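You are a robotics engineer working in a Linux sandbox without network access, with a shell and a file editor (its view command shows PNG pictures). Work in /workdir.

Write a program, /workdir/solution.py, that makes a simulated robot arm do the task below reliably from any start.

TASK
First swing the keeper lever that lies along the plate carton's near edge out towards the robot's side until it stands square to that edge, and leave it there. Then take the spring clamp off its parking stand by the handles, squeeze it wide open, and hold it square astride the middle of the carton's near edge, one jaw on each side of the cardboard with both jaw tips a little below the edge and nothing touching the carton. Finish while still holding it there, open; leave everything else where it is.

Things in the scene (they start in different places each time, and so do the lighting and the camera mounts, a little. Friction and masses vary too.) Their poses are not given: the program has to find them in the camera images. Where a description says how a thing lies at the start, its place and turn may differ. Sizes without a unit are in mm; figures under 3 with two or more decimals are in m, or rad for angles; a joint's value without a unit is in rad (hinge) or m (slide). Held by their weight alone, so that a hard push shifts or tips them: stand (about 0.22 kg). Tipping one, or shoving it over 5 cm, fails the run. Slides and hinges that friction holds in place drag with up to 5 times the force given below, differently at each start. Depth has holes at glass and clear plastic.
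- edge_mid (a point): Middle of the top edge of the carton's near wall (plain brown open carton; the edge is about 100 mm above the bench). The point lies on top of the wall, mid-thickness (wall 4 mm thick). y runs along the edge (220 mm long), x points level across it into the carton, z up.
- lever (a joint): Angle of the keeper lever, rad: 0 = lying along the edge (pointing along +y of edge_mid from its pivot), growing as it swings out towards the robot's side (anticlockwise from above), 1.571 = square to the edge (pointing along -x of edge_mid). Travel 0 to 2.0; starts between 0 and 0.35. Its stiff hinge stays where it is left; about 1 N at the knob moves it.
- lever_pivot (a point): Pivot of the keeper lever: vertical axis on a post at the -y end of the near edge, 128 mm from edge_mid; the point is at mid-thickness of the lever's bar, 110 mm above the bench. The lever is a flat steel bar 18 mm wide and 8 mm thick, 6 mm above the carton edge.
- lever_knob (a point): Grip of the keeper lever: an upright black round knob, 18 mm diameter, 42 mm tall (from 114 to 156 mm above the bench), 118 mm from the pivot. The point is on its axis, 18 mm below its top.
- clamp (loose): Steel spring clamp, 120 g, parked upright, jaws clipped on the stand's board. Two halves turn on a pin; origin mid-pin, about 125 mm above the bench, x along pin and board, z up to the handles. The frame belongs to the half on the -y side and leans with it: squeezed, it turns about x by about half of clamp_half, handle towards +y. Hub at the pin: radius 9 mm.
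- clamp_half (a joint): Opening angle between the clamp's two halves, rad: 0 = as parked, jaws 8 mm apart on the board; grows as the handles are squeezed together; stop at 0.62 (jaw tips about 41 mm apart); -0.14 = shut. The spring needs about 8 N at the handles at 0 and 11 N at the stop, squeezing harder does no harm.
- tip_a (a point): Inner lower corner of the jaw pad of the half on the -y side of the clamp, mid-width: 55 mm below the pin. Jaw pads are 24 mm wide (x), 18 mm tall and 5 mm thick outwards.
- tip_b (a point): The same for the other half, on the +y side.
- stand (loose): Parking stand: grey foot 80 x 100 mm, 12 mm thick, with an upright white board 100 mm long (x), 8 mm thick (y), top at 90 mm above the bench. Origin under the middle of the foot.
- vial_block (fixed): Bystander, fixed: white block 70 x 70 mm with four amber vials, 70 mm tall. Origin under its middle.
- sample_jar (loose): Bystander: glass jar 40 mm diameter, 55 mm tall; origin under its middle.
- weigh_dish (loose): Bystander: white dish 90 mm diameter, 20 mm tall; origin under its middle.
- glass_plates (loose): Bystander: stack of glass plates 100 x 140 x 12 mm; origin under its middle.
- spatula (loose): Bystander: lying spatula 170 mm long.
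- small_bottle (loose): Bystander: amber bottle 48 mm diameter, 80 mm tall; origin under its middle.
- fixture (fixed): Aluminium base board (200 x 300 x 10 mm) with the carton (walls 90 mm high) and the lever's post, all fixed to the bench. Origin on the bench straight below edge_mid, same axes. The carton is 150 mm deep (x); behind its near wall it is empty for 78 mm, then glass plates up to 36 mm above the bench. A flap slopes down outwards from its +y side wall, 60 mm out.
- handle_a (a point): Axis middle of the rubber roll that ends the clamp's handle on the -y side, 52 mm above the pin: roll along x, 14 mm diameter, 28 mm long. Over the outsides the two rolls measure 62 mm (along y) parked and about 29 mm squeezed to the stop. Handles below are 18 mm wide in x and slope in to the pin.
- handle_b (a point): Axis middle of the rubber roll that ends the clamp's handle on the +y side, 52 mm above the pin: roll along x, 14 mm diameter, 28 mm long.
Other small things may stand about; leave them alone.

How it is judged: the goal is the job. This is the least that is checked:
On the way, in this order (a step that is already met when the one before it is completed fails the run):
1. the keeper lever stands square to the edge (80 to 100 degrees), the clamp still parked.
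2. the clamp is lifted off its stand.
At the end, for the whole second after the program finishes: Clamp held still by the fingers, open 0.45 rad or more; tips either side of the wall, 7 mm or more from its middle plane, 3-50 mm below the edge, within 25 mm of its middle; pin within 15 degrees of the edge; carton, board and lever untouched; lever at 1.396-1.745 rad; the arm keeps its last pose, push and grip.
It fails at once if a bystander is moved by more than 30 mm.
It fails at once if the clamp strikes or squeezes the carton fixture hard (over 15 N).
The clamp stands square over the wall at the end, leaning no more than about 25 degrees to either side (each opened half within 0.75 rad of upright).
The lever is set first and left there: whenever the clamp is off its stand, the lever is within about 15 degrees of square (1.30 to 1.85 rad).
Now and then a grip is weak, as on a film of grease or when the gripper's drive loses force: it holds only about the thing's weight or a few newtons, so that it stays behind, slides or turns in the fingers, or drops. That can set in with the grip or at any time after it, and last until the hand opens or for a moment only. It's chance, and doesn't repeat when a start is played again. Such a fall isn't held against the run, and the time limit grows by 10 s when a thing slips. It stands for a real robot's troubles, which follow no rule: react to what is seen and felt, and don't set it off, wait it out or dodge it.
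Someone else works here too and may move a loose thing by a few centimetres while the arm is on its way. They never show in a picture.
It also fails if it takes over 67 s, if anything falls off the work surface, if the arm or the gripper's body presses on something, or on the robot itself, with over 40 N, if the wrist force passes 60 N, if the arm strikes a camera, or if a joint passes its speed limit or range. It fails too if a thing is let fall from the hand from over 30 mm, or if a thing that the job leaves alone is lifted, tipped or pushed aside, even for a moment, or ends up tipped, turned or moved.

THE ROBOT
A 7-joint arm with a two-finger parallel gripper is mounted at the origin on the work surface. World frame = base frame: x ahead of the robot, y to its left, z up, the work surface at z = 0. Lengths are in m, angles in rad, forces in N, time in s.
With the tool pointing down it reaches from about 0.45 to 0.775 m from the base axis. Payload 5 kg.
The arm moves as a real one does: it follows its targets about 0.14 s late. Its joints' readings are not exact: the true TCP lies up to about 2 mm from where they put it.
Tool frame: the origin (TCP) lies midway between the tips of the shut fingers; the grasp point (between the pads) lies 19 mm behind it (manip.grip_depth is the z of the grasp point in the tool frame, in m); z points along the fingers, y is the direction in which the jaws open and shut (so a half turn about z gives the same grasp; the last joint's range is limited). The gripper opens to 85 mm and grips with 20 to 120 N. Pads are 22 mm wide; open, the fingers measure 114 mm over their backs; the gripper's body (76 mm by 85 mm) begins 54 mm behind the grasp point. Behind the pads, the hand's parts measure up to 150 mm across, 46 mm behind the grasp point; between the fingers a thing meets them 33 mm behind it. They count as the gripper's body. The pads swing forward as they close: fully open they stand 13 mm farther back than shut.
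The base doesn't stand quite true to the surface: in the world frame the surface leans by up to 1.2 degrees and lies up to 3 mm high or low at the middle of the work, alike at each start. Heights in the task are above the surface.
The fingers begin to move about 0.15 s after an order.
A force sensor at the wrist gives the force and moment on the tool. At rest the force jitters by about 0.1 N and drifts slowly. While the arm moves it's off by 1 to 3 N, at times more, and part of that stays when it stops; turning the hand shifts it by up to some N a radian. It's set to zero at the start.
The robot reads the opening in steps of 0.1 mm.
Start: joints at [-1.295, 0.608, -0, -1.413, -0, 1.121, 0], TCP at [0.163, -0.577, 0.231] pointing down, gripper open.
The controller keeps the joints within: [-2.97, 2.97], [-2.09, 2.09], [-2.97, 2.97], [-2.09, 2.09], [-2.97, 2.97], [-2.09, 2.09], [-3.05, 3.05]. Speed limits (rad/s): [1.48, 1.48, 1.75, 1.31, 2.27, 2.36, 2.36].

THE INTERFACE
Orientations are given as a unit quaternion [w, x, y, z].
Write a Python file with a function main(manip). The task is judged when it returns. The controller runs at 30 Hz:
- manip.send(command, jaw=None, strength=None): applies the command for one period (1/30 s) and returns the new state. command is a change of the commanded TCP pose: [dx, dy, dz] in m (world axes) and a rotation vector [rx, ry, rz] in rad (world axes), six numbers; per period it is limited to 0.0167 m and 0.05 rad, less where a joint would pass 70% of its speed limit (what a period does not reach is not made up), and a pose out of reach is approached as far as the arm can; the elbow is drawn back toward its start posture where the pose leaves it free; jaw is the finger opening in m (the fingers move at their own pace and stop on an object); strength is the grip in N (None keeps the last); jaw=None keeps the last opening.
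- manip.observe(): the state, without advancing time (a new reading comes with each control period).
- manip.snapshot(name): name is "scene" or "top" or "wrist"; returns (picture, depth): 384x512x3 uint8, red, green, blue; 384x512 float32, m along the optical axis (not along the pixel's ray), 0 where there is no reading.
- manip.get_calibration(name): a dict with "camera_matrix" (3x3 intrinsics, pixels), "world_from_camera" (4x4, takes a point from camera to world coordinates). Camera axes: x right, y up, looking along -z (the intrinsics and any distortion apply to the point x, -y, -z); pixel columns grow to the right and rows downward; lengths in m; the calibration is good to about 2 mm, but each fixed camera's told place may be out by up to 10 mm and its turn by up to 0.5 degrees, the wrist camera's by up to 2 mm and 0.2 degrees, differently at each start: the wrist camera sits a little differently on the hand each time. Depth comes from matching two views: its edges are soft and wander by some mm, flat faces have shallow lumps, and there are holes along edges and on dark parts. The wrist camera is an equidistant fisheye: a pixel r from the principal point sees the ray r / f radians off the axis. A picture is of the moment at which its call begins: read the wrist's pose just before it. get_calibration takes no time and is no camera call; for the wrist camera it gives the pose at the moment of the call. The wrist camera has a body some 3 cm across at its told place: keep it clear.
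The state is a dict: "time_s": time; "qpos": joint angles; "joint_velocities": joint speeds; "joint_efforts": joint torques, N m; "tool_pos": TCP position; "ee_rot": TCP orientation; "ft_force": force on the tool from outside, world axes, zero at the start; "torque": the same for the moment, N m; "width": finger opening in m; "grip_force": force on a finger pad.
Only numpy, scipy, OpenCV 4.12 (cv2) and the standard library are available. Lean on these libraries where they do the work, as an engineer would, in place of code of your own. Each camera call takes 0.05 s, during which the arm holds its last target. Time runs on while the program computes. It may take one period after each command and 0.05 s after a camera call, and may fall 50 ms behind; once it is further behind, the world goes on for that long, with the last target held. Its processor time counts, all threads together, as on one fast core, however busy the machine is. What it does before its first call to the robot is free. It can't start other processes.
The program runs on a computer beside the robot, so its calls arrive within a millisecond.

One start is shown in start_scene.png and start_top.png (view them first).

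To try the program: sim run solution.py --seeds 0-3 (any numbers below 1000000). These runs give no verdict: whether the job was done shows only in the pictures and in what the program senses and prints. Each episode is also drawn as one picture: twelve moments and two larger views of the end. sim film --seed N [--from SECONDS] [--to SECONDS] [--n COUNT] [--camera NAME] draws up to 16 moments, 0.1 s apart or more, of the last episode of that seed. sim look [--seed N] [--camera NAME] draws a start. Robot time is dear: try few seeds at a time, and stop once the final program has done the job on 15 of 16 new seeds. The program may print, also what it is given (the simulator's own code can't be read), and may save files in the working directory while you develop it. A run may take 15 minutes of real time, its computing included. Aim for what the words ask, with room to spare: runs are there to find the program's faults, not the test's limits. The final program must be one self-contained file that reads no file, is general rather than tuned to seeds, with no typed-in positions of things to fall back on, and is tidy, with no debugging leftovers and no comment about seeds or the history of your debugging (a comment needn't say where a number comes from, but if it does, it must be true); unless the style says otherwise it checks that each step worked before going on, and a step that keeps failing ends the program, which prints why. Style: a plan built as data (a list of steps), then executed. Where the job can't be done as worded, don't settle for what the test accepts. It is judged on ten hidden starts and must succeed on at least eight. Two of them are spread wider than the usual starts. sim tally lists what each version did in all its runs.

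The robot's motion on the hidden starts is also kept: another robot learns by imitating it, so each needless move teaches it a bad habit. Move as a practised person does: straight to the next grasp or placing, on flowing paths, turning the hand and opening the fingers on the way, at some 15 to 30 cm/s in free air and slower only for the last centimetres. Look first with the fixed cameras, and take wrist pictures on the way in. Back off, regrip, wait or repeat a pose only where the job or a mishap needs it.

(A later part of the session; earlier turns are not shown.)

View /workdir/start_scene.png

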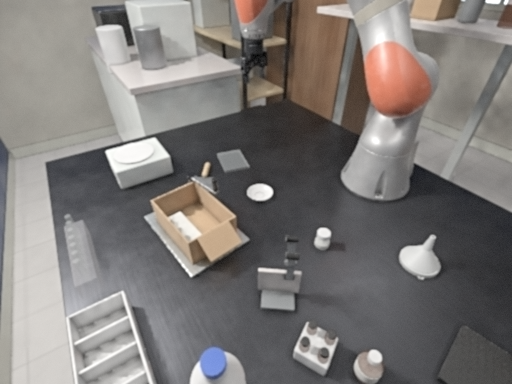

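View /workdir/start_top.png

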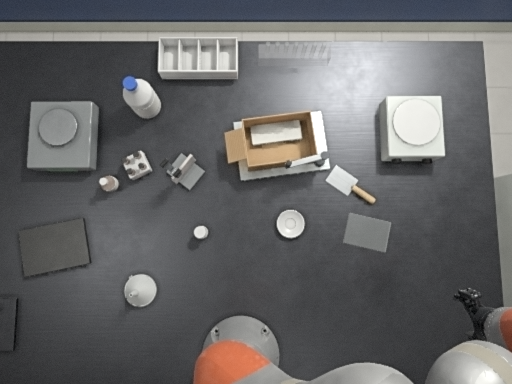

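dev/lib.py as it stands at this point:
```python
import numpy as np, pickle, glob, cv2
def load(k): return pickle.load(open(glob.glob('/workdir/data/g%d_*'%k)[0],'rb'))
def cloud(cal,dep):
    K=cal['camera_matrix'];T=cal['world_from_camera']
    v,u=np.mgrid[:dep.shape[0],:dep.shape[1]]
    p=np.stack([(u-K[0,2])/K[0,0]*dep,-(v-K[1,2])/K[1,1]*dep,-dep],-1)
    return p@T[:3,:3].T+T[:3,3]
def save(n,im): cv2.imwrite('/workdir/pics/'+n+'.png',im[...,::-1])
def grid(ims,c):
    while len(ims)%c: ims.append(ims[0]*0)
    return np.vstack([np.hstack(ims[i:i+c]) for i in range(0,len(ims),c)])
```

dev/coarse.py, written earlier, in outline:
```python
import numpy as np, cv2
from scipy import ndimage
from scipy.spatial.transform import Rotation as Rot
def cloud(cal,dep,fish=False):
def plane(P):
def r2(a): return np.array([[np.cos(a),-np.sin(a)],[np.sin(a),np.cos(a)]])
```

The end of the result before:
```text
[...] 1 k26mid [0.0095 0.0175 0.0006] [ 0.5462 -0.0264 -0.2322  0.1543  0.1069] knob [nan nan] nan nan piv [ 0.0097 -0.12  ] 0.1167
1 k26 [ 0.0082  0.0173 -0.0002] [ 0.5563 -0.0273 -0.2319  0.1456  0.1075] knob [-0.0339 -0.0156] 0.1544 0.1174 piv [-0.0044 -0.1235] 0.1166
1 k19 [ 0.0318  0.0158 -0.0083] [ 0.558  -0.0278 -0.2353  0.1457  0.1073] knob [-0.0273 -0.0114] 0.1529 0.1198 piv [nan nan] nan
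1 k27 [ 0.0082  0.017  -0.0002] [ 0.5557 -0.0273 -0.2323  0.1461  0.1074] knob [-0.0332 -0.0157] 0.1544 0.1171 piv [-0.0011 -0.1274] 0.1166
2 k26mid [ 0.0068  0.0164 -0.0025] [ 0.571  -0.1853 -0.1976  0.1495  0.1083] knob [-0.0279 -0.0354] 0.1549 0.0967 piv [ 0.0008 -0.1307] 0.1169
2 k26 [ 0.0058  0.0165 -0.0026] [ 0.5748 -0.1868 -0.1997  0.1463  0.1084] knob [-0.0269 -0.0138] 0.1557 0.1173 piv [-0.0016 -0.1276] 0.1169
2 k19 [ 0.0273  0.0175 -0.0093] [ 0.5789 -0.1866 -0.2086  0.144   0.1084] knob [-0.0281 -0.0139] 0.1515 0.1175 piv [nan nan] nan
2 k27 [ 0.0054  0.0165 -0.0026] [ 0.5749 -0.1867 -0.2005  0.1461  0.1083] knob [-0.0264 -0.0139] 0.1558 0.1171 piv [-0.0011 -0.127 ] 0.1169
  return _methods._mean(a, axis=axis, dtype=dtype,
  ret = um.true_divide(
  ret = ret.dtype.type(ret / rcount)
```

```bash
cd /workdir/dev; cat > v5.py <<'E'
from lib import *
import coarse as C
from scipy.optimize import least_squares
ims=[]
for h in range(3):
  d,pics,log,g=pickle.load(open('/workdir/data/h%d.pkl'%h,'rb'))
  tag,s,cal,i,dp=pics[-1]
  P=C.cloud(cal,dp,True)[dp>0];pl=C.plane(P);n=np.r_[-pl[:2],1];n/=np.linalg.norm(n)
  R=C.Rot.align_vectors([n],[[0,0,1]])[0].as_matrix();P=(P-[0,0,pl[2]])@R
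  H=P[(P[:,2]>.172)&(P[:,2]<.19)&(np.hypot(*(P[:,:2]-g[2][:2]).T)<.06)]
  def res(x):
    L=np.c_[(H[:,:2]-x[:2])@C.r2(x[3]),H[:,2]-x[2]]
    q=np.c_[np.hypot(abs(L[:,1])-x[4],L[:,2])-.007,abs(L[:,0])-.014]
    return np.linalg.norm(np.maximum(q,0),axis=1)+np.minimum(q.max(1),0)
  x=least_squares(res,np.r_[H[:,:2].mean(0),.177,g[2][2],.024],loss='cauchy',f_scale=.002).x;print(x.round(4),g[2].round(3))
  L=np.c_[(P[:,:2]-x[:2])@C.r2(x[3]),P[:,2]-x[2]+.052];L=L[np.all(abs(L)<[.03,.05,.075],1)]
  im=np.zeros((600,400,3),'u1');L=L[np.argsort(L[:,0])]
  col=cv2.applyColorMap(np.clip((L[:,0]+.02)/.04*255,0,255).astype('u1')[:,None],cv2.COLORMAP_TURBO)[:,0,::-1]
  im[::40]=40;im[:,::40]=40;im[300]=90;im[:,200]=90
  for p,c in zip(L,col):cv2.circle(im,(int(200+p[1]*4000),int(300-p[2]*4000)),1,c.tolist(),-1)
  ims+=[im,cv2.resize(i[130:280,205:305],(400,600),interpolation=2)]
for k in(0,1,4,5,6,10):
  d=load(k);c=C.coarse(d)[2];cal,i,dp=d['scene'];T=cal['world_from_camera'];K=cal['camera_matrix'];p=(np.r_[c[:2],.11]-T[:3,3])@T[:3,:3]
  u=int(K[0,2]-K[0,0]*p[0]/p[2]);v=int(K[1,2]+K[0,0]*p[1]/p[2]);ims.append(cv2.resize(np.pad(i,((60,60),(60,60),(0,0)))[v+15:v+105,u+30:u+90],(400,600),interpolation=2))
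save('d',grid(ims,4))
E
python3 v5.py
```

View /workdir/pics/d.png

```text
[0.5286 0.154  0.1765 0.0186 0.0241] [ 0.535  0.153 -0.035]
[0.3828 0.3647 0.1753 0.5161 0.0239] [0.379 0.366 0.593]
[ 0.5372  0.2906  0.1769 -0.4451  0.0239] [ 0.539  0.294 -0.454]
numpy/_core/fromnumeric.py:3860: RuntimeWarning: Mean of empty slice.
  return _methods._mean(a, axis=axis, dtype=dtype,
numpy/_core/_methods.py:136: RuntimeWarning: invalid value encountered in divide
  ret = um.true_divide(
```

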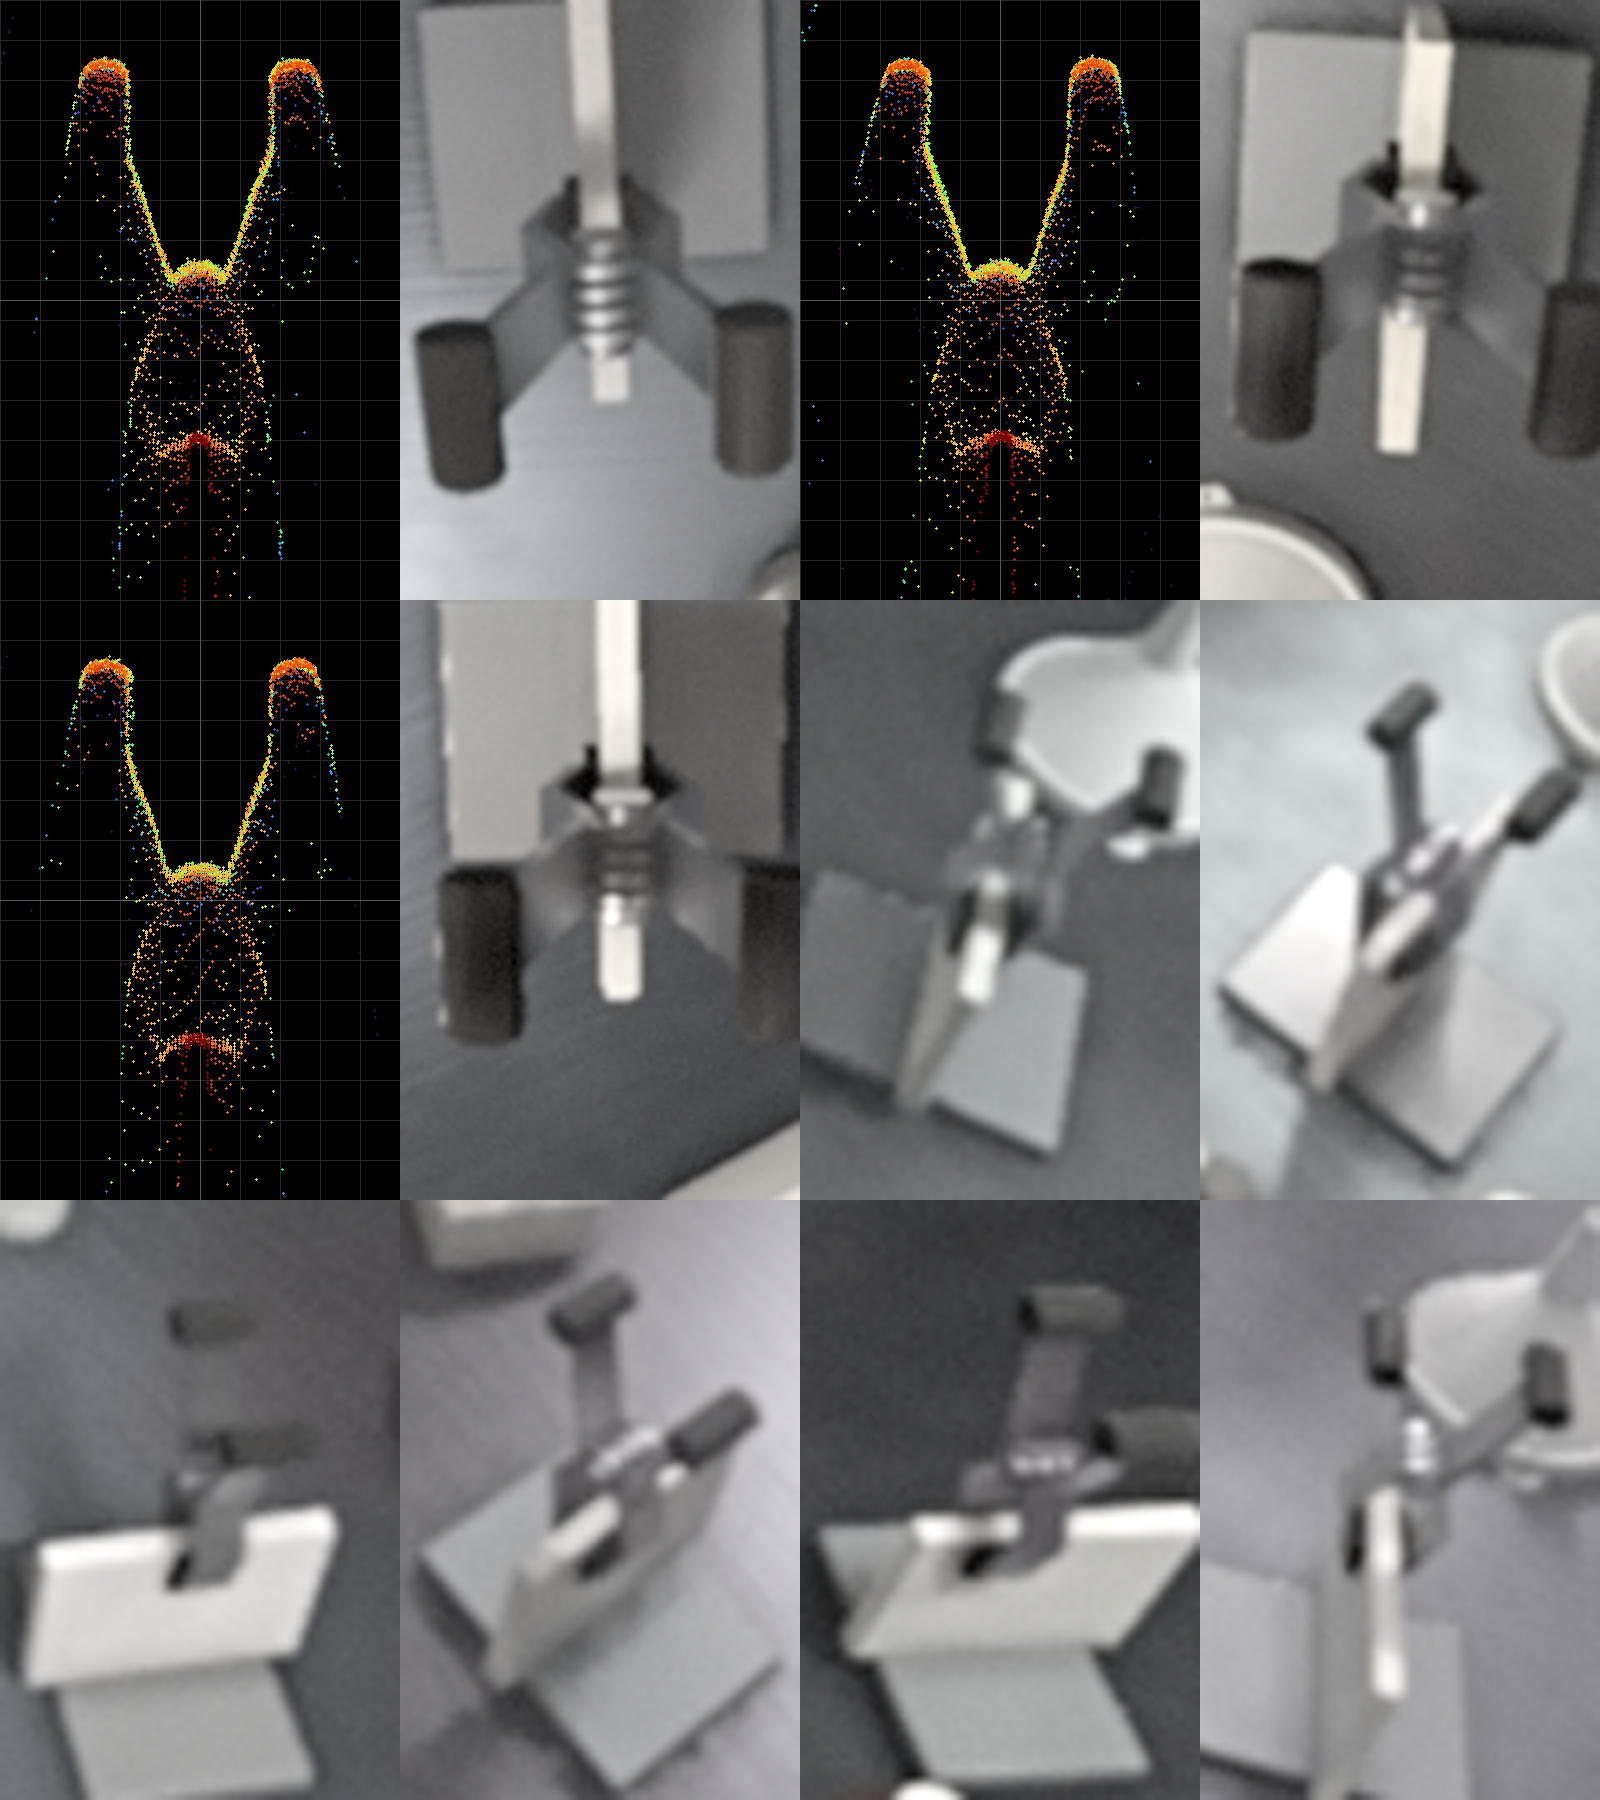

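```bash
cd /workdir; cat > solution.py <<'E'
"""Swing the keeper lever out, then hold the opened spring clamp astride the carton's near edge.

All poses are in the bench frame: the robot's base frame, turned so that the bench is level.
A hand pose is [x, y, z, yaw, roll, pitch]; with roll = pitch = 0 the fingers point straight down.
"""
from collections import deque, namedtuple

import cv2
import numpy as np
from scipy import ndimage
from scipy.optimize import least_squares
from scipy.spatial import cKDTree
from scipy.spatial.transform import Rotation

# Fixture, in the frame of edge_mid.
EDGE_HEIGHT = 0.100
WALL_HALF = 0.002
WALLS = ((0, 0.0), (0, 0.146), (1, 0.108), (1, -0.108))  # middle planes: (axis, place)
PIVOT = np.array([0.0, -0.128])
LEVER_LENGTH = 0.118
KNOB_RADIUS = 0.009
KNOB_TOP = 0.156
BAR_TOP = 0.114

# Clamp, in a frame at the pin midway between its halves.
PIN_HEIGHT = 0.125
ROLL = np.array([0.024, 0.052])
ROLL_RADIUS = 0.007
TIP = np.array([0.004, -0.055])
OPEN_STOP = 0.62
# Parts of the +y half as parked: from (y, z), to (y, z), half thickness, half width in x.
CLAMP_PARTS = np.array([
    [0.0240, 0.0520, 0.0240, 0.0521, 0.0070, 0.014],     # roll
    [0.0050, 0.0020, 0.0240, 0.0520, 0.0020, 0.009],     # handle
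    [0.0000, 0.0000, 0.0000, 0.0001, 0.0090, 0.012],     # hub
    [0.0040, 0.0000, 0.0150, -0.0220, 0.0020, 0.009],    # upper jaw
    [0.0150, -0.0220, 0.0090, -0.0440, 0.0020, 0.009],   # lower jaw
    [0.0065, -0.0395, 0.0065, -0.0525, 0.0025, 0.012]])  # pad

# Hand and motion.
PERIOD = 1 / 30
FULL_JAW = 0.085
FAST, MEDIUM, SLOW = 0.27, 0.15, 0.07
TURN_RATE = 1.1
DOWN = Rotation.from_euler("x", np.pi)
UP = np.array([0.0, 0.0, 1.0])
TIP_DEPTH = 0.018  # how far below the edge the jaw tips end up


class StepFailed(Exception):
    """A step did not work; `resume` names the step to go on with, if not the plan's usual one."""

    def __init__(self, why, resume=None):
        super().__init__(why)
        self.resume = resume


# ---------------------------------------------------------------- geometry

def turn(angle):
    c, s = np.cos(angle), np.sin(angle)
    return np.array([[c, -s], [s, c]])


def nearest(angle, to, period=np.pi):
    """The angle, give or take whole periods, that lies nearest to `to`."""
    return to + (angle - to + period / 2) % period - period / 2


class Frame(namedtuple("Frame", "pos rot")):
    """A rigid placement: position and scipy Rotation."""

    def __matmul__(self, other):
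        return Frame(self.pos + self.rot.apply(other.pos), self.rot * other.rot)

    def inv(self):
        return Frame(-self.rot.inv().apply(self.pos), self.rot.inv())

    def local(self, points):
        return (points - self.pos) @ self.rot.as_matrix()

    def place(self, points):
        return points @ self.rot.as_matrix().T + self.pos


def upright(x, y, z, yaw):
    return Frame(np.array([x, y, z]), Rotation.from_euler("z", yaw))


def hand_frame(pose):
    return Frame(np.array(pose[:3]), Rotation.from_euler("ZXY", pose[3:]) * DOWN)


def hand_pose(frame, near_yaw):
    yaw, roll, pitch = (frame.rot * DOWN.inv()).as_euler("ZXY")
    return np.r_[frame.pos, nearest(yaw, near_yaw, 2 * np.pi), roll, pitch]


def raised(pose, height):
    return pose + np.r_[0, 0, height, 0, 0, 0]


def knob_place(angle):
    return PIVOT + LEVER_LENGTH * np.array([-np.sin(angle), np.cos(angle)])


def clamp_opening(width):
    """The clamp's opening angle when its rolls measure `width` over the outsides."""
    half = np.arcsin(np.clip((width / 2 - ROLL_RADIUS) / np.hypot(*ROLL), -1, 1))
    return 2 * (np.arctan2(*ROLL) - half)


def clamp_distance(points, opening):
    """Signed distance from points in the clamp's frame to its surface."""
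    profile = np.c_[np.abs(points[:, 1]), points[:, 2]]
    start, span = CLAMP_PARTS[:, :2], CLAMP_PARTS[:, 2:4] - CLAMP_PARTS[:, :2]
    offset = (profile @ turn(opening / 2))[:, None] - start
    along = np.clip((offset * span).sum(2) / (span ** 2).sum(1), 0, 1)
    offset -= along[..., None] * span
    across = np.hypot(offset[..., 0], offset[..., 1]) - CLAMP_PARTS[:, 4]
    beyond = np.abs(points[:, :1]) - CLAMP_PARTS[:, 5]
    outside = np.hypot(np.maximum(across, 0), np.maximum(beyond, 0))
    return (outside + np.minimum(np.maximum(across, beyond), 0)).min(1)


# ---------------------------------------------------------------- seeing

View = namedtuple("View", "points colours eye")


def thin(points, count):
    return points[::max(1, len(points) // count)]


def between(values, low, high):
    return (values > low) & (values < high)


def robust_fit(residuals, start, scale=0.002):
    return least_squares(residuals, start, loss="cauchy", f_scale=scale, x_scale="jac",
                         max_nfev=15, ftol=1e-3)


class Camera:
    def __init__(self, manip, name):
        self.manip, self.name = manip, name
        matrix = manip.get_calibration(name)["camera_matrix"]
        row, column = np.mgrid[:384, :512]
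        x, y = (column - matrix[0, 2]) / matrix[0, 0], (row - matrix[1, 2]) / matrix[1, 1]
        if name == "wrist":
            off_axis = np.hypot(x, y) + 1e-9
            x, y = x * np.tan(off_axis) / off_axis, y * np.tan(off_axis) / off_axis
        self.rays = np.stack([x, -y, -np.ones_like(x)], -1).reshape(-1, 3).astype(np.float32)

    def view(self, sharp=False):
        """Points in the world frame; `sharp` drops those smeared across depth edges."""
        pose = self.manip.get_calibration(self.name)["world_from_camera"]
        picture, depth = self.manip.snapshot(self.name)
        valid = depth > 0
        if sharp:
            kernel = np.ones((3, 3), np.uint8)
            step = cv2.dilate(depth, kernel) - cv2.erode(np.where(valid, depth, np.float32(9)), kernel)
            valid &= step < 0.05 * depth
        index = np.flatnonzero(valid)
        points = (self.rays[index] * depth.reshape(-1, 1)[index]) @ pose[:3, :3].T + pose[:3, 3]
        return View(points, picture.reshape(-1, 3)[index], pose[:3, 3])


def fit_bench(points):
    """The bench's frame in the world, from the points that lie near z = 0."""
    points = thin(points, 12000)
    points = points[(np.abs(points[:, 2]) < 0.04) & (np.hypot(points[:, 0], points[:, 1]) < 0.9)]
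    if len(points) < 500:
        raise StepFailed("the bench is not in view")
    design = np.c_[points[:, :2], np.ones(len(points))]
    inliers = np.ones(len(points), bool)
    for tolerance in (0.015, 0.008, 0.004, 0.004, 0.004):
        plane = np.linalg.lstsq(design[inliers], points[inliers, 2], rcond=None)[0]
        inliers = np.abs(design @ plane - points[:, 2]) < tolerance
    return Frame(plane[2] * UP, Rotation.from_rotvec([plane[1], -plane[0], 0]))


def levelled(view, bench):
    return View(bench.local(view.points), view.colours, bench.local(view.eye))


def cardboard(view):
    """Plan positions of the brown points at the height of the carton's walls."""
    index = np.flatnonzero(between(view.points[:, 2], 0.045, 0.092))
    red, blue = view.colours[index, 0].astype(float), view.colours[index, 2]
    return view.points[index[red - blue > 0.15 * red], :2]


def find_carton(view):
    """Search for the carton's four walls; gives edge_mid as [x, y, yaw]."""
    points = cardboard(view)
    points = points[np.hypot(*points.T) > 0.3]
    if len(points) < 100:
        raise StepFailed("no carton in view")
    middle = np.median(points, 0)
    heading = np.arctan2(middle[1], middle[0])
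    bin_size, reach = 0.002, 0.2
    best_score, best = -1, None
    for yaw in heading + np.radians(np.arange(-80, 80, 2)):
        local = (points - middle) @ turn(yaw)
        score, corner = 0, []
        for axis, gap in ((0, WALLS[1][1]), (1, 2 * WALLS[2][1])):
            counts = np.histogram(local[:, axis], round(2 * reach / bin_size), (-reach, reach))[0]
            counts = ndimage.gaussian_filter1d(counts.astype(float), 1.5)
            shift = round(gap / bin_size)
            pairs = np.sqrt(counts[:-shift] * counts[shift:])
            score += pairs.max()
            corner.append((pairs.argmax() + 0.5) * bin_size - reach)
        if score > best_score:
            best_score, best = score, np.r_[middle + turn(yaw) @ (corner + np.r_[0, WALLS[2][1]]), yaw]
    return best


def fit_carton(view, guess):
    """Refine edge_mid on the wall faces that the camera sees; None if they don't fix it."""
    points = cardboard(view)
    local = (points - guess[:2]) @ turn(guess[2])
    points = thin(points[between(local[:, 0], -0.03, 0.176) & (np.abs(local[:, 1]) < 0.13)], 900)
    if len(points) < 150:
        return None
    eye = (view.eye[:2] - guess[:2]) @ turn(guess[2])
    axes = np.array([axis for axis, _ in WALLS])
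    faces = np.array([place + WALL_HALF * np.sign(eye[axis] - place) for axis, place in WALLS])

    def gaps(edge):
        return np.abs(((points - edge[:2]) @ turn(edge[2]))[:, axes] - faces)

    edge = guess
    for scale in (0.006, 0.0015):
        edge = robust_fit(lambda e: gaps(e).min(1), edge, scale).x
    on_wall = gaps(edge) < 0.003
    if on_wall.any(1).mean() < 0.5 or min(on_wall[:, :2].sum(), on_wall[:, 2:].sum()) < 25:
        return None
    return edge


def find_lever(view, edge):
    """The lever's angle from the bar and knob, which stand higher than the carton; or None."""
    points = view.points[between(view.points[:, 2], BAR_TOP - 0.007, KNOB_TOP + 0.008)]
    spoke = (points[:, :2] - edge[:2]) @ turn(edge[2]) - PIVOT
    angles, radii = np.arctan2(-spoke[:, 0], spoke[:, 1]), np.hypot(*spoke.T)
    on_lever = between(radii, 0.06, LEVER_LENGTH + 0.015) & between(angles, -0.25, 2.2)
    on_knob = on_lever & (points[:, 2] > KNOB_TOP - 0.005)
    for chosen, least in ((on_knob, 40), (on_lever, 12)):
        if chosen.sum() >= least:
            return float(np.median(angles[chosen]))
    return None


def fit_clamp(points, guess, opening, freedoms, scale=0.002):
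    """Fit the clamp's surface to points, moving it by the chosen ones of its six freedoms.

    Gives its frame and the share of the points that lie on it.
    """
    local = guess.local(points)

    def moved(values):
        change = np.zeros(6)
        change[freedoms] = values
        return Frame(change[:3], Rotation.from_rotvec(change[3:]))

    fit = robust_fit(lambda v: clamp_distance(moved(v).local(local), opening),
                     np.zeros(len(freedoms)), scale)
    return guess @ moved(fit.x), np.mean(np.abs(fit.fun) < 1.5 * scale)


def find_parked_clamp(view, near=None, scale=0.002):
    """The parked clamp's frame, from the two rolls that end at a known height; or None."""
    top = PIN_HEIGHT + ROLL[1] + ROLL_RADIUS
    points = view.points[between(view.points[:, 2], 0.03, top + 0.1)]
    if near is None:
        points = points[between(np.hypot(points[:, 0], points[:, 1]), 0.3, 0.9)]
    else:
        points = points[np.linalg.norm(points[:, :2] - near[:2], axis=1) < 0.13]
    rolls = thin(points[between(points[:, 2], top - 0.018, top + 0.008), :2], 300)
    taller = thin(points[points[:, 2] > top + 0.014, :2], 500)
    if near is None and len(taller) and len(rolls):
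        rolls = rolls[cKDTree(taller).query(rolls)[0] > 0.06]
    best_share, best = 0.45, None
    while len(rolls) >= 12:
        seed = rolls[cKDTree(rolls).query_ball_point(rolls, 0.03, return_length=True).argmax()]
        member = np.linalg.norm(rolls - seed, axis=1) < 0.075
        group, rolls = rolls[member], rolls[~member]
        if len(group) < 12:
            continue
        across = np.linalg.eigh(np.cov(group.T))[1][:, 1]
        yaw = np.arctan2(-across[0], across[1])
        low, high = np.percentile(group @ turn(yaw), (4, 96), axis=0)
        if not 0.04 < high[1] - low[1] < 0.085:
            continue
        centre = turn(yaw) @ (low + high) / 2
        body = points[(np.linalg.norm(points[:, :2] - centre, axis=1) < 0.045)
                      & between(points[:, 2], PIN_HEIGHT, top + 0.008)]
        clamp, share = fit_clamp(thin(body, 300), upright(*centre, PIN_HEIGHT, yaw), 0, [0, 1, 2, 5], scale)
        if share > best_share:
            best_share, best = share, clamp
    return best


# ---------------------------------------------------------------- moving

class Arm:
    """Leads the hand along straight legs; a moving average rounds the corners between them."""

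    SMOOTHING = np.hanning(12)[1:-1] / np.hanning(12).sum()

    def __init__(self, manip, bench):
        self.manip, self.bench = manip, bench
        self.state = manip.observe()
        self.jaw, self.strength = FULL_JAW, 20.0
        self.watch = None
        self.lead = hand_pose(self.hand(), 0.0)
        self.trail = deque([self.lead] * len(self.SMOOTHING), len(self.SMOOTHING))
        self.sent = deque([(self.time - 1, self.lead)], 20)
        self.lost = np.zeros(6)

    @property
    def time(self):
        return self.state["time_s"]

    def hand(self):
        w, x, y, z = self.state["ee_rot"]
        return self.bench.inv() @ Frame(np.array(self.state["tool_pos"]), Rotation.from_quat([x, y, z, w]))

    def pose(self):
        return hand_pose(self.hand(), self.lead[3])

    def tick(self):
        self.trail.append(self.lead)
        last = self.sent[-1][1]
        target = self.SMOOTHING @ np.array(self.trail) + self.lost
        spin = (hand_frame(target).rot * hand_frame(last).rot.inv()).as_rotvec()
        command = self.bench.rot.apply([target[:3] - last[:3], spin]).ravel()
        self.sent.append((self.manip.observe()["time_s"], target))
        self.state = self.manip.send(command, jaw=self.jaw, strength=self.strength)
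        # The controller drops what it can't reach in a period: make that up, allowing for the lag.
        times, targets = zip(*self.sent)
        due = np.searchsorted(times, self.time - np.linspace(0.07, 0.25, 19), "right") - 1
        shortfall = np.array(targets)[np.maximum(due, 0)].mean(0) - self.pose()
        self.lost += 0.12 * (shortfall - self.lost)
        if self.watch:
            self.watch()

    def move(self, goal, speed, short=0.0):
        """Lead the hand to a pose, or to `short` of it, and return while it is still under way."""
        while True:
            way = goal - self.lead
            distance = np.linalg.norm(way[:3])
            if short and distance <= short:
                return
            periods = max(distance / speed, np.linalg.norm(way[3:]) / TURN_RATE) / PERIOD
            self.lead = self.lead + way / max(periods, 1.0)
            self.tick()
            if periods <= 1:
                return

    def until(self, done, timeout):
        end = self.time + timeout
        while not done():
            if self.time > end:
                return False
            self.tick()
        return True

    def arrive(self, tolerance):
        def there():
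            miss = self.pose() - self.lead
            return np.linalg.norm(miss[:3]) < tolerance and np.linalg.norm(miss[3:]) < 10 * tolerance

        if not self.until(there, 2.0):
            raise StepFailed("the hand did not get to its place")


# ---------------------------------------------------------------- the job

class Job:
    def __init__(self, manip, cameras):
        self.manip, self.cameras = manip, cameras
        self.arm = None
        self.floor = 0.0   # height of the bench as the wrist camera last saw it
        self.edge = None   # edge_mid: [x, y, yaw]
        self.lever = None
        self.clamp = None  # the clamp's frame where it waits to be taken
        self.held = None   # the clamp's frame in the hand

    def fixed_view(self, name):
        view = self.cameras[name].view()
        return levelled(view, fit_bench(view.points))

    def wrist_view(self):
        """What the wrist camera sees beyond the fingers, with heights above the bench."""
        self.arm.state = self.manip.observe()
        hand = self.arm.hand()
        view = levelled(self.cameras["wrist"].view(sharp=True), self.arm.bench)
        heights = view.points[::20, 2]
        counts, bins = np.histogram(heights, 30, (self.floor - 0.0075, self.floor + 0.0075))
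        self.floor = float(np.median(heights[np.abs(heights - bins[counts.argmax()]) < 0.003]))
        beyond = (view.points - hand.pos) @ hand.rot.apply(UP) > 0.002
        return View(view.points[beyond] - self.floor * UP, view.colours[beyond], view.eye - self.floor * UP)

    def look_at_fixture(self):
        view = self.wrist_view()
        edge = fit_carton(view, self.edge)
        if edge is not None:
            self.edge = edge
        lever = find_lever(view, self.edge)
        if lever is not None:
            self.lever = lever
        print("fixture", self.arm.time, edge, lever, self.floor)
        return lever is not None

    def look_at_clamp(self):
        clamp = find_parked_clamp(self.wrist_view(), self.clamp.pos)
        if clamp is not None:
            self.clamp = clamp
        print("clamp", self.arm.time, clamp and (clamp.pos, clamp.rot.as_rotvec()), self.floor)
        return clamp is not None

    def knob_pose(self, angle):
        """The hand round the knob, jaws across the bar; it leans in where the arm can't come so close."""
        place = self.edge[:2] + turn(self.edge[2]) @ knob_place(angle)
        yaw = self.edge[2] + angle - np.pi / 2
        radius = np.linalg.norm(place)
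        lean = max(0.0, 0.44 - radius) / 0.3
        tilt = Rotation.from_rotvec(lean * np.r_[-place[1], place[0], 0] / radius)
        rot = tilt * Rotation.from_euler("z", yaw) * DOWN
        knob = np.r_[place, self.floor + KNOB_TOP - 0.014]
        return hand_pose(Frame(knob - self.manip.grip_depth * rot.apply(UP), rot), yaw)

    def handle_pose(self):
        """The open hand with the rolls at the middle of its pads."""
        yaw = nearest(self.clamp.rot.as_euler("ZXY")[0], 0.3 * np.arctan2(self.clamp.pos[1], self.clamp.pos[0]))
        height = self.floor + self.clamp.pos[2] + ROLL[1] + self.manip.grip_depth - 0.007
        return np.r_[self.clamp.pos[:2], height, yaw, 0, 0]

    def astride_pose(self):
        """The hand pose that puts the held clamp astride the edge."""
        yaw = nearest(self.edge[2] + np.pi / 2, self.arm.lead[3])
        tip = turn(OPEN_STOP / 2) @ TIP
        pin = upright(*self.edge[:2], self.floor + EDGE_HEIGHT - TIP_DEPTH - tip[1], yaw)
        return hand_pose(pin @ self.held.inv(), yaw)

    def survey(self):
        top, scene = self.fixed_view("top"), self.fixed_view("scene")
        bench = fit_bench(self.cameras["wrist"].view().points)
        self.edge = find_carton(top)
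        self.lever = find_lever(top, self.edge)
        if self.lever is None:
            raise StepFailed("no lever in view")
        self.clamp = find_parked_clamp(scene, scale=0.004) or find_parked_clamp(top, scale=0.004)
        if self.clamp is None:
            raise StepFailed("no clamp in view")
        self.arm = Arm(self.manip, bench)
        print("survey", self.arm.time, self.edge, self.lever, self.clamp.pos, self.clamp.rot.as_rotvec())

    def reach_knob(self):
        arm = self.arm
        arm.jaw = 0.05
        arm.move(raised(self.knob_pose(self.lever), 0.075), FAST, short=0.02)
        self.look_at_fixture()
        arm.move(raised(self.knob_pose(self.lever), 0.045), MEDIUM)
        arm.move(raised(self.knob_pose(self.lever), 0.03), SLOW)
        if not self.look_at_fixture():
            raise StepFailed("the lever is not under the hand")
        arm.move(self.knob_pose(self.lever), SLOW)
        arm.jaw = 2 * KNOB_RADIUS + 0.003
        arm.arrive(0.004)

    def swing_lever(self):
        arm = self.arm
        end = np.pi / 2 + np.sign(np.pi / 2 - self.lever) * 0.0015 / LEVER_LENGTH
        for angle in np.linspace(self.lever, end, int(abs(end - self.lever) / 0.034) + 2)[1:]:
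            arm.move(self.knob_pose(angle), MEDIUM)
        arm.arrive(0.004)

    def leave_lever(self):
        arm = self.arm
        arm.jaw = FULL_JAW
        arm.move(raised(arm.lead, 0.075), MEDIUM)
        if not self.look_at_fixture():
            raise StepFailed("the lever is not in view")
        if abs(self.lever - np.pi / 2) > 0.1:
            raise StepFailed(f"the lever stands at {np.degrees(self.lever):.0f} degrees")

    def reach_clamp(self):
        arm = self.arm
        arm.move(raised(self.handle_pose(), 0.085), FAST, short=0.03)
        self.look_at_clamp()
        arm.move(raised(self.handle_pose(), 0.055), MEDIUM)
        arm.move(raised(self.handle_pose(), 0.035), SLOW)
        if not self.look_at_clamp():
            raise StepFailed("the clamp is not under the hand")
        arm.move(self.handle_pose(), SLOW)
        arm.arrive(0.004)

    def squeeze(self):
        arm = self.arm
        arm.jaw, arm.strength = 0.0, 60.0
        if not arm.until(lambda: arm.state["width"] < 0.032 and arm.state["grip_force"] > 25, 2.0):
            raise StepFailed("the clamp did not open")
        roll = turn(OPEN_STOP / 2) @ ROLL
        self.held = Frame(np.r_[0, 0, self.manip.grip_depth + roll[1] - 0.002], DOWN)

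    def lift(self):
        self.arm.move(raised(self.arm.lead, 0.075), MEDIUM)
        self.wrist_view()

    def carry(self):
        arm = self.arm
        arm.move(raised(self.astride_pose(), 0.06), FAST, short=0.15)
        self.wrist_view()
        arm.move(raised(self.astride_pose(), 0.06), FAST)
        arm.move(raised(self.astride_pose(), 0.03), SLOW)
        self.look_at_fixture()

    def lower(self):
        self.arm.move(self.astride_pose(), SLOW)
        self.arm.arrive(0.001)
        self.look_at_fixture()


Step = namedtuple("Step", "name run on_failure")

PLAN = [
    Step("survey", Job.survey, "survey"),
    Step("reach knob", Job.reach_knob, "reach knob"),
    Step("swing lever", Job.swing_lever, "leave lever"),
    Step("leave lever", Job.leave_lever, "reach knob"),
    Step("reach clamp", Job.reach_clamp, "reach clamp"),
    Step("squeeze", Job.squeeze, "reach clamp"),
    Step("lift", Job.lift, "reach clamp"),
    Step("carry", Job.carry, "reach clamp"),
    Step("lower", Job.lower, "carry"),
]
MAX_FAILURES = 3


def main(manip):
    job = Job(manip, {name: Camera(manip, name) for name in ("top", "scene", "wrist")})
    names = [step.name for step in PLAN]
    failures = dict.fromkeys(names, 0)
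    index = 0
    while index < len(PLAN):
        step = PLAN[index]
        try:
            step.run(job)
            print(step.name, job.arm.time, job.arm.state["width"], job.arm.lost.round(4))
            index += 1
        except StepFailed as failure:
            failures[step.name] += 1
            print(f"{step.name}: {failure}")
            if failures[step.name] >= MAX_FAILURES:
                print(f"Giving up: '{step.name}' failed {MAX_FAILURES} times.")
                return
            index = names.index(failure.resume or step.on_failure)
    print("Done.")
E
cat > dev/rec_tail.py <<'E'

import pickle, os
np.set_printoptions(precision=4,suppress=True,linewidth=200)
_main=main
class _Rec:
    def __init__(s,m): s.m=m;s.grip_depth=m.grip_depth;s.log=[];s.pics=[]
    def observe(s): return s.m.observe()
    def get_calibration(s,n): return s.m.get_calibration(n)
    def send(s,c,jaw=None,strength=None):
        st=s.m.send(c,jaw=jaw,strength=strength);s.log.append((np.array(c),jaw,strength,st));return st
    def snapshot(s,n):
        st=s.m.observe();c=s.m.get_calibration(n);r=s.m.snapshot(n);s.pics.append((n,st,c)+tuple(r));return r
def main(m):
    r=_Rec(m)
    try: _main(r)
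    finally:
        k=int(r.pics[0][2]['world_from_camera'][0][3]*1e6)
        print('REC',k);pickle.dump((r.log,r.pics),open('/workdir/data/r%d.pkl'%k,'wb'))
E
cat > dev/t1.py <<'E'
import sys;sys.path.insert(0,'/workdir')
from lib import *
import solution as S,time
np.set_printoptions(precision=3,suppress=True,linewidth=200)
class M:
    def __init__(s,d):s.d=d
    def get_calibration(s,n):return s.d[n][0]
    def snapshot(s,n):return s.d[n][1:]
    def observe(s):return s.d['st']
for k in range(12):
    m=M(load(k));j=S.Job(m,{n:S.Camera(m,n) for n in('top','scene','wrist')})
    t=time.process_time();j.survey();t=time.process_time()-t
    o=[S.find_parked_clamp(j.fixed_view(n),scale=.004) for n in('scene','top')]
    print('   ',round(t,3),[c and np.r_[c.pos,c.rot.as_rotvec()[2]] for c in o],j.arm.bench.rot.as_rotvec(),j.arm.bench.pos)
E
cd dev; OMP_NUM_THREADS=1 OPENBLAS_NUM_THREADS=1 python3 t1.py
```

```text
survey 0.2 [ 0.562 -0.029 -0.245] 0.2713051421145051 [0.377 0.365 0.123] [0.    0.    0.493]
    0.097 [array([0.377, 0.365, 0.123, 0.493]), array([0.401, 0.367, 0.122, 0.423])] [ 0.017 -0.012  0.   ] [0.    0.    0.002]
survey 0.2 [ 0.575 -0.121 -0.245] 0.23192266187367297 [0.437 0.35  0.123] [0.    0.    0.147]
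    0.067 [array([0.437, 0.35 , 0.123, 0.147]), array([0.443, 0.352, 0.124, 0.136])] [ 0.017 -0.01   0.   ] [-0.    -0.    -0.002]
survey 0.2 [ 0.53  -0.13   0.227] 0.09970127003398363 [0.534 0.153 0.122] [0.    0.    0.027]
    0.053 [array([0.534, 0.153, 0.122, 0.027]), array([ 0.526,  0.168,  0.119, -0.022])] [ 0.017 -0.01   0.   ] [-0. -0. -0.]
survey 0.2 [ 0.563 -0.134  0.041] 0.05418832355119066 [0.407 0.292 0.123] [0.   0.   0.27]
    0.057 [array([0.407, 0.292, 0.123, 0.27 ]), array([0.412, 0.287, 0.124, 0.141])] [ 0.017 -0.011  0.   ] [0. 0. 0.]
survey 0.2 [ 0.584 -0.188 -0.198] 0.18745873620555373 [0.535 0.298 0.122] [ 0.     0.    -0.513]
    0.057 [array([ 0.535,  0.298,  0.122, -0.513]), array([ 0.557,  0.293,  0.124, -0.309])] [ 0.015 -0.008  0.   ] [-0.    -0.    -0.002]
survey 0.2 [ 0.682 -0.002 -0.048] 0.3612260739935603 [0.559 0.326 0.123] [0.    0.    0.055]
    0.063 [array([0.559, 0.326, 0.123, 0.055]), array([ 0.554,  0.322,  0.123, -0.091])] [ 0.017 -0.01   0.   ] [-0.    -0.    -0.001]
survey 0.2 [ 0.566 -0.003 -0.094] 0.044026996224227996 [0.351 0.361 0.124] [ 0.     0.    -0.413]
    0.067 [array([ 0.351,  0.361,  0.124, -0.413]), array([ 0.354,  0.372,  0.124, -0.478])] [ 0.015 -0.009  0.   ] [-0.    -0.    -0.004]
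survey 0.2 [ 0.632 -0.144  0.139] 0.3201251707779635 [0.484 0.312 0.122] [ 0.     0.    -0.551]
    0.064 [array([ 0.484,  0.312,  0.122, -0.551]), array([ 0.478,  0.315,  0.12 , -0.406])] [ 0.016 -0.007  0.   ] [-0.    -0.    -0.001]
survey 0.2 [ 0.643 -0.16  -0.108] 0.11256976167388101 [0.563 0.17  0.123] [0.    0.    0.405]
    0.062 [array([0.563, 0.17 , 0.123, 0.405]), array([0.574, 0.169, 0.121, 0.428])] [ 0.017 -0.008  0.   ] [-0.    -0.    -0.002]
survey 0.2 [ 0.528 -0.145  0.156] 0.2810228022715741 [0.66  0.214 0.122] [ 0.     0.    -0.385]
    0.061 [array([ 0.66 ,  0.214,  0.122, -0.385]), array([ 0.681,  0.212,  0.119, -0.439])] [ 0.014 -0.009  0.   ] [-0.    -0.    -0.001]
survey 0.2 [ 0.625 -0.203 -0.24 ] 0.07905888240198172 [0.375 0.354 0.123] [0.    0.    0.625]
    0.058 [array([0.375, 0.354, 0.123, 0.625]), array([0.37 , 0.364, 0.126, 0.757])] [ 0.016 -0.006  0.   ] [-0.    -0.    -0.002]
survey 0.2 [ 0.581 -0.039 -0.184] 0.19627299229503772 [0.483 0.193 0.121] [ 0.     0.    -0.457]
    0.058 [array([ 0.483,  0.193,  0.121, -0.457]), array([ 0.484,  0.186,  0.12 , -0.454])] [ 0.016 -0.011  0.   ] [-0.    -0.    -0.002]
```

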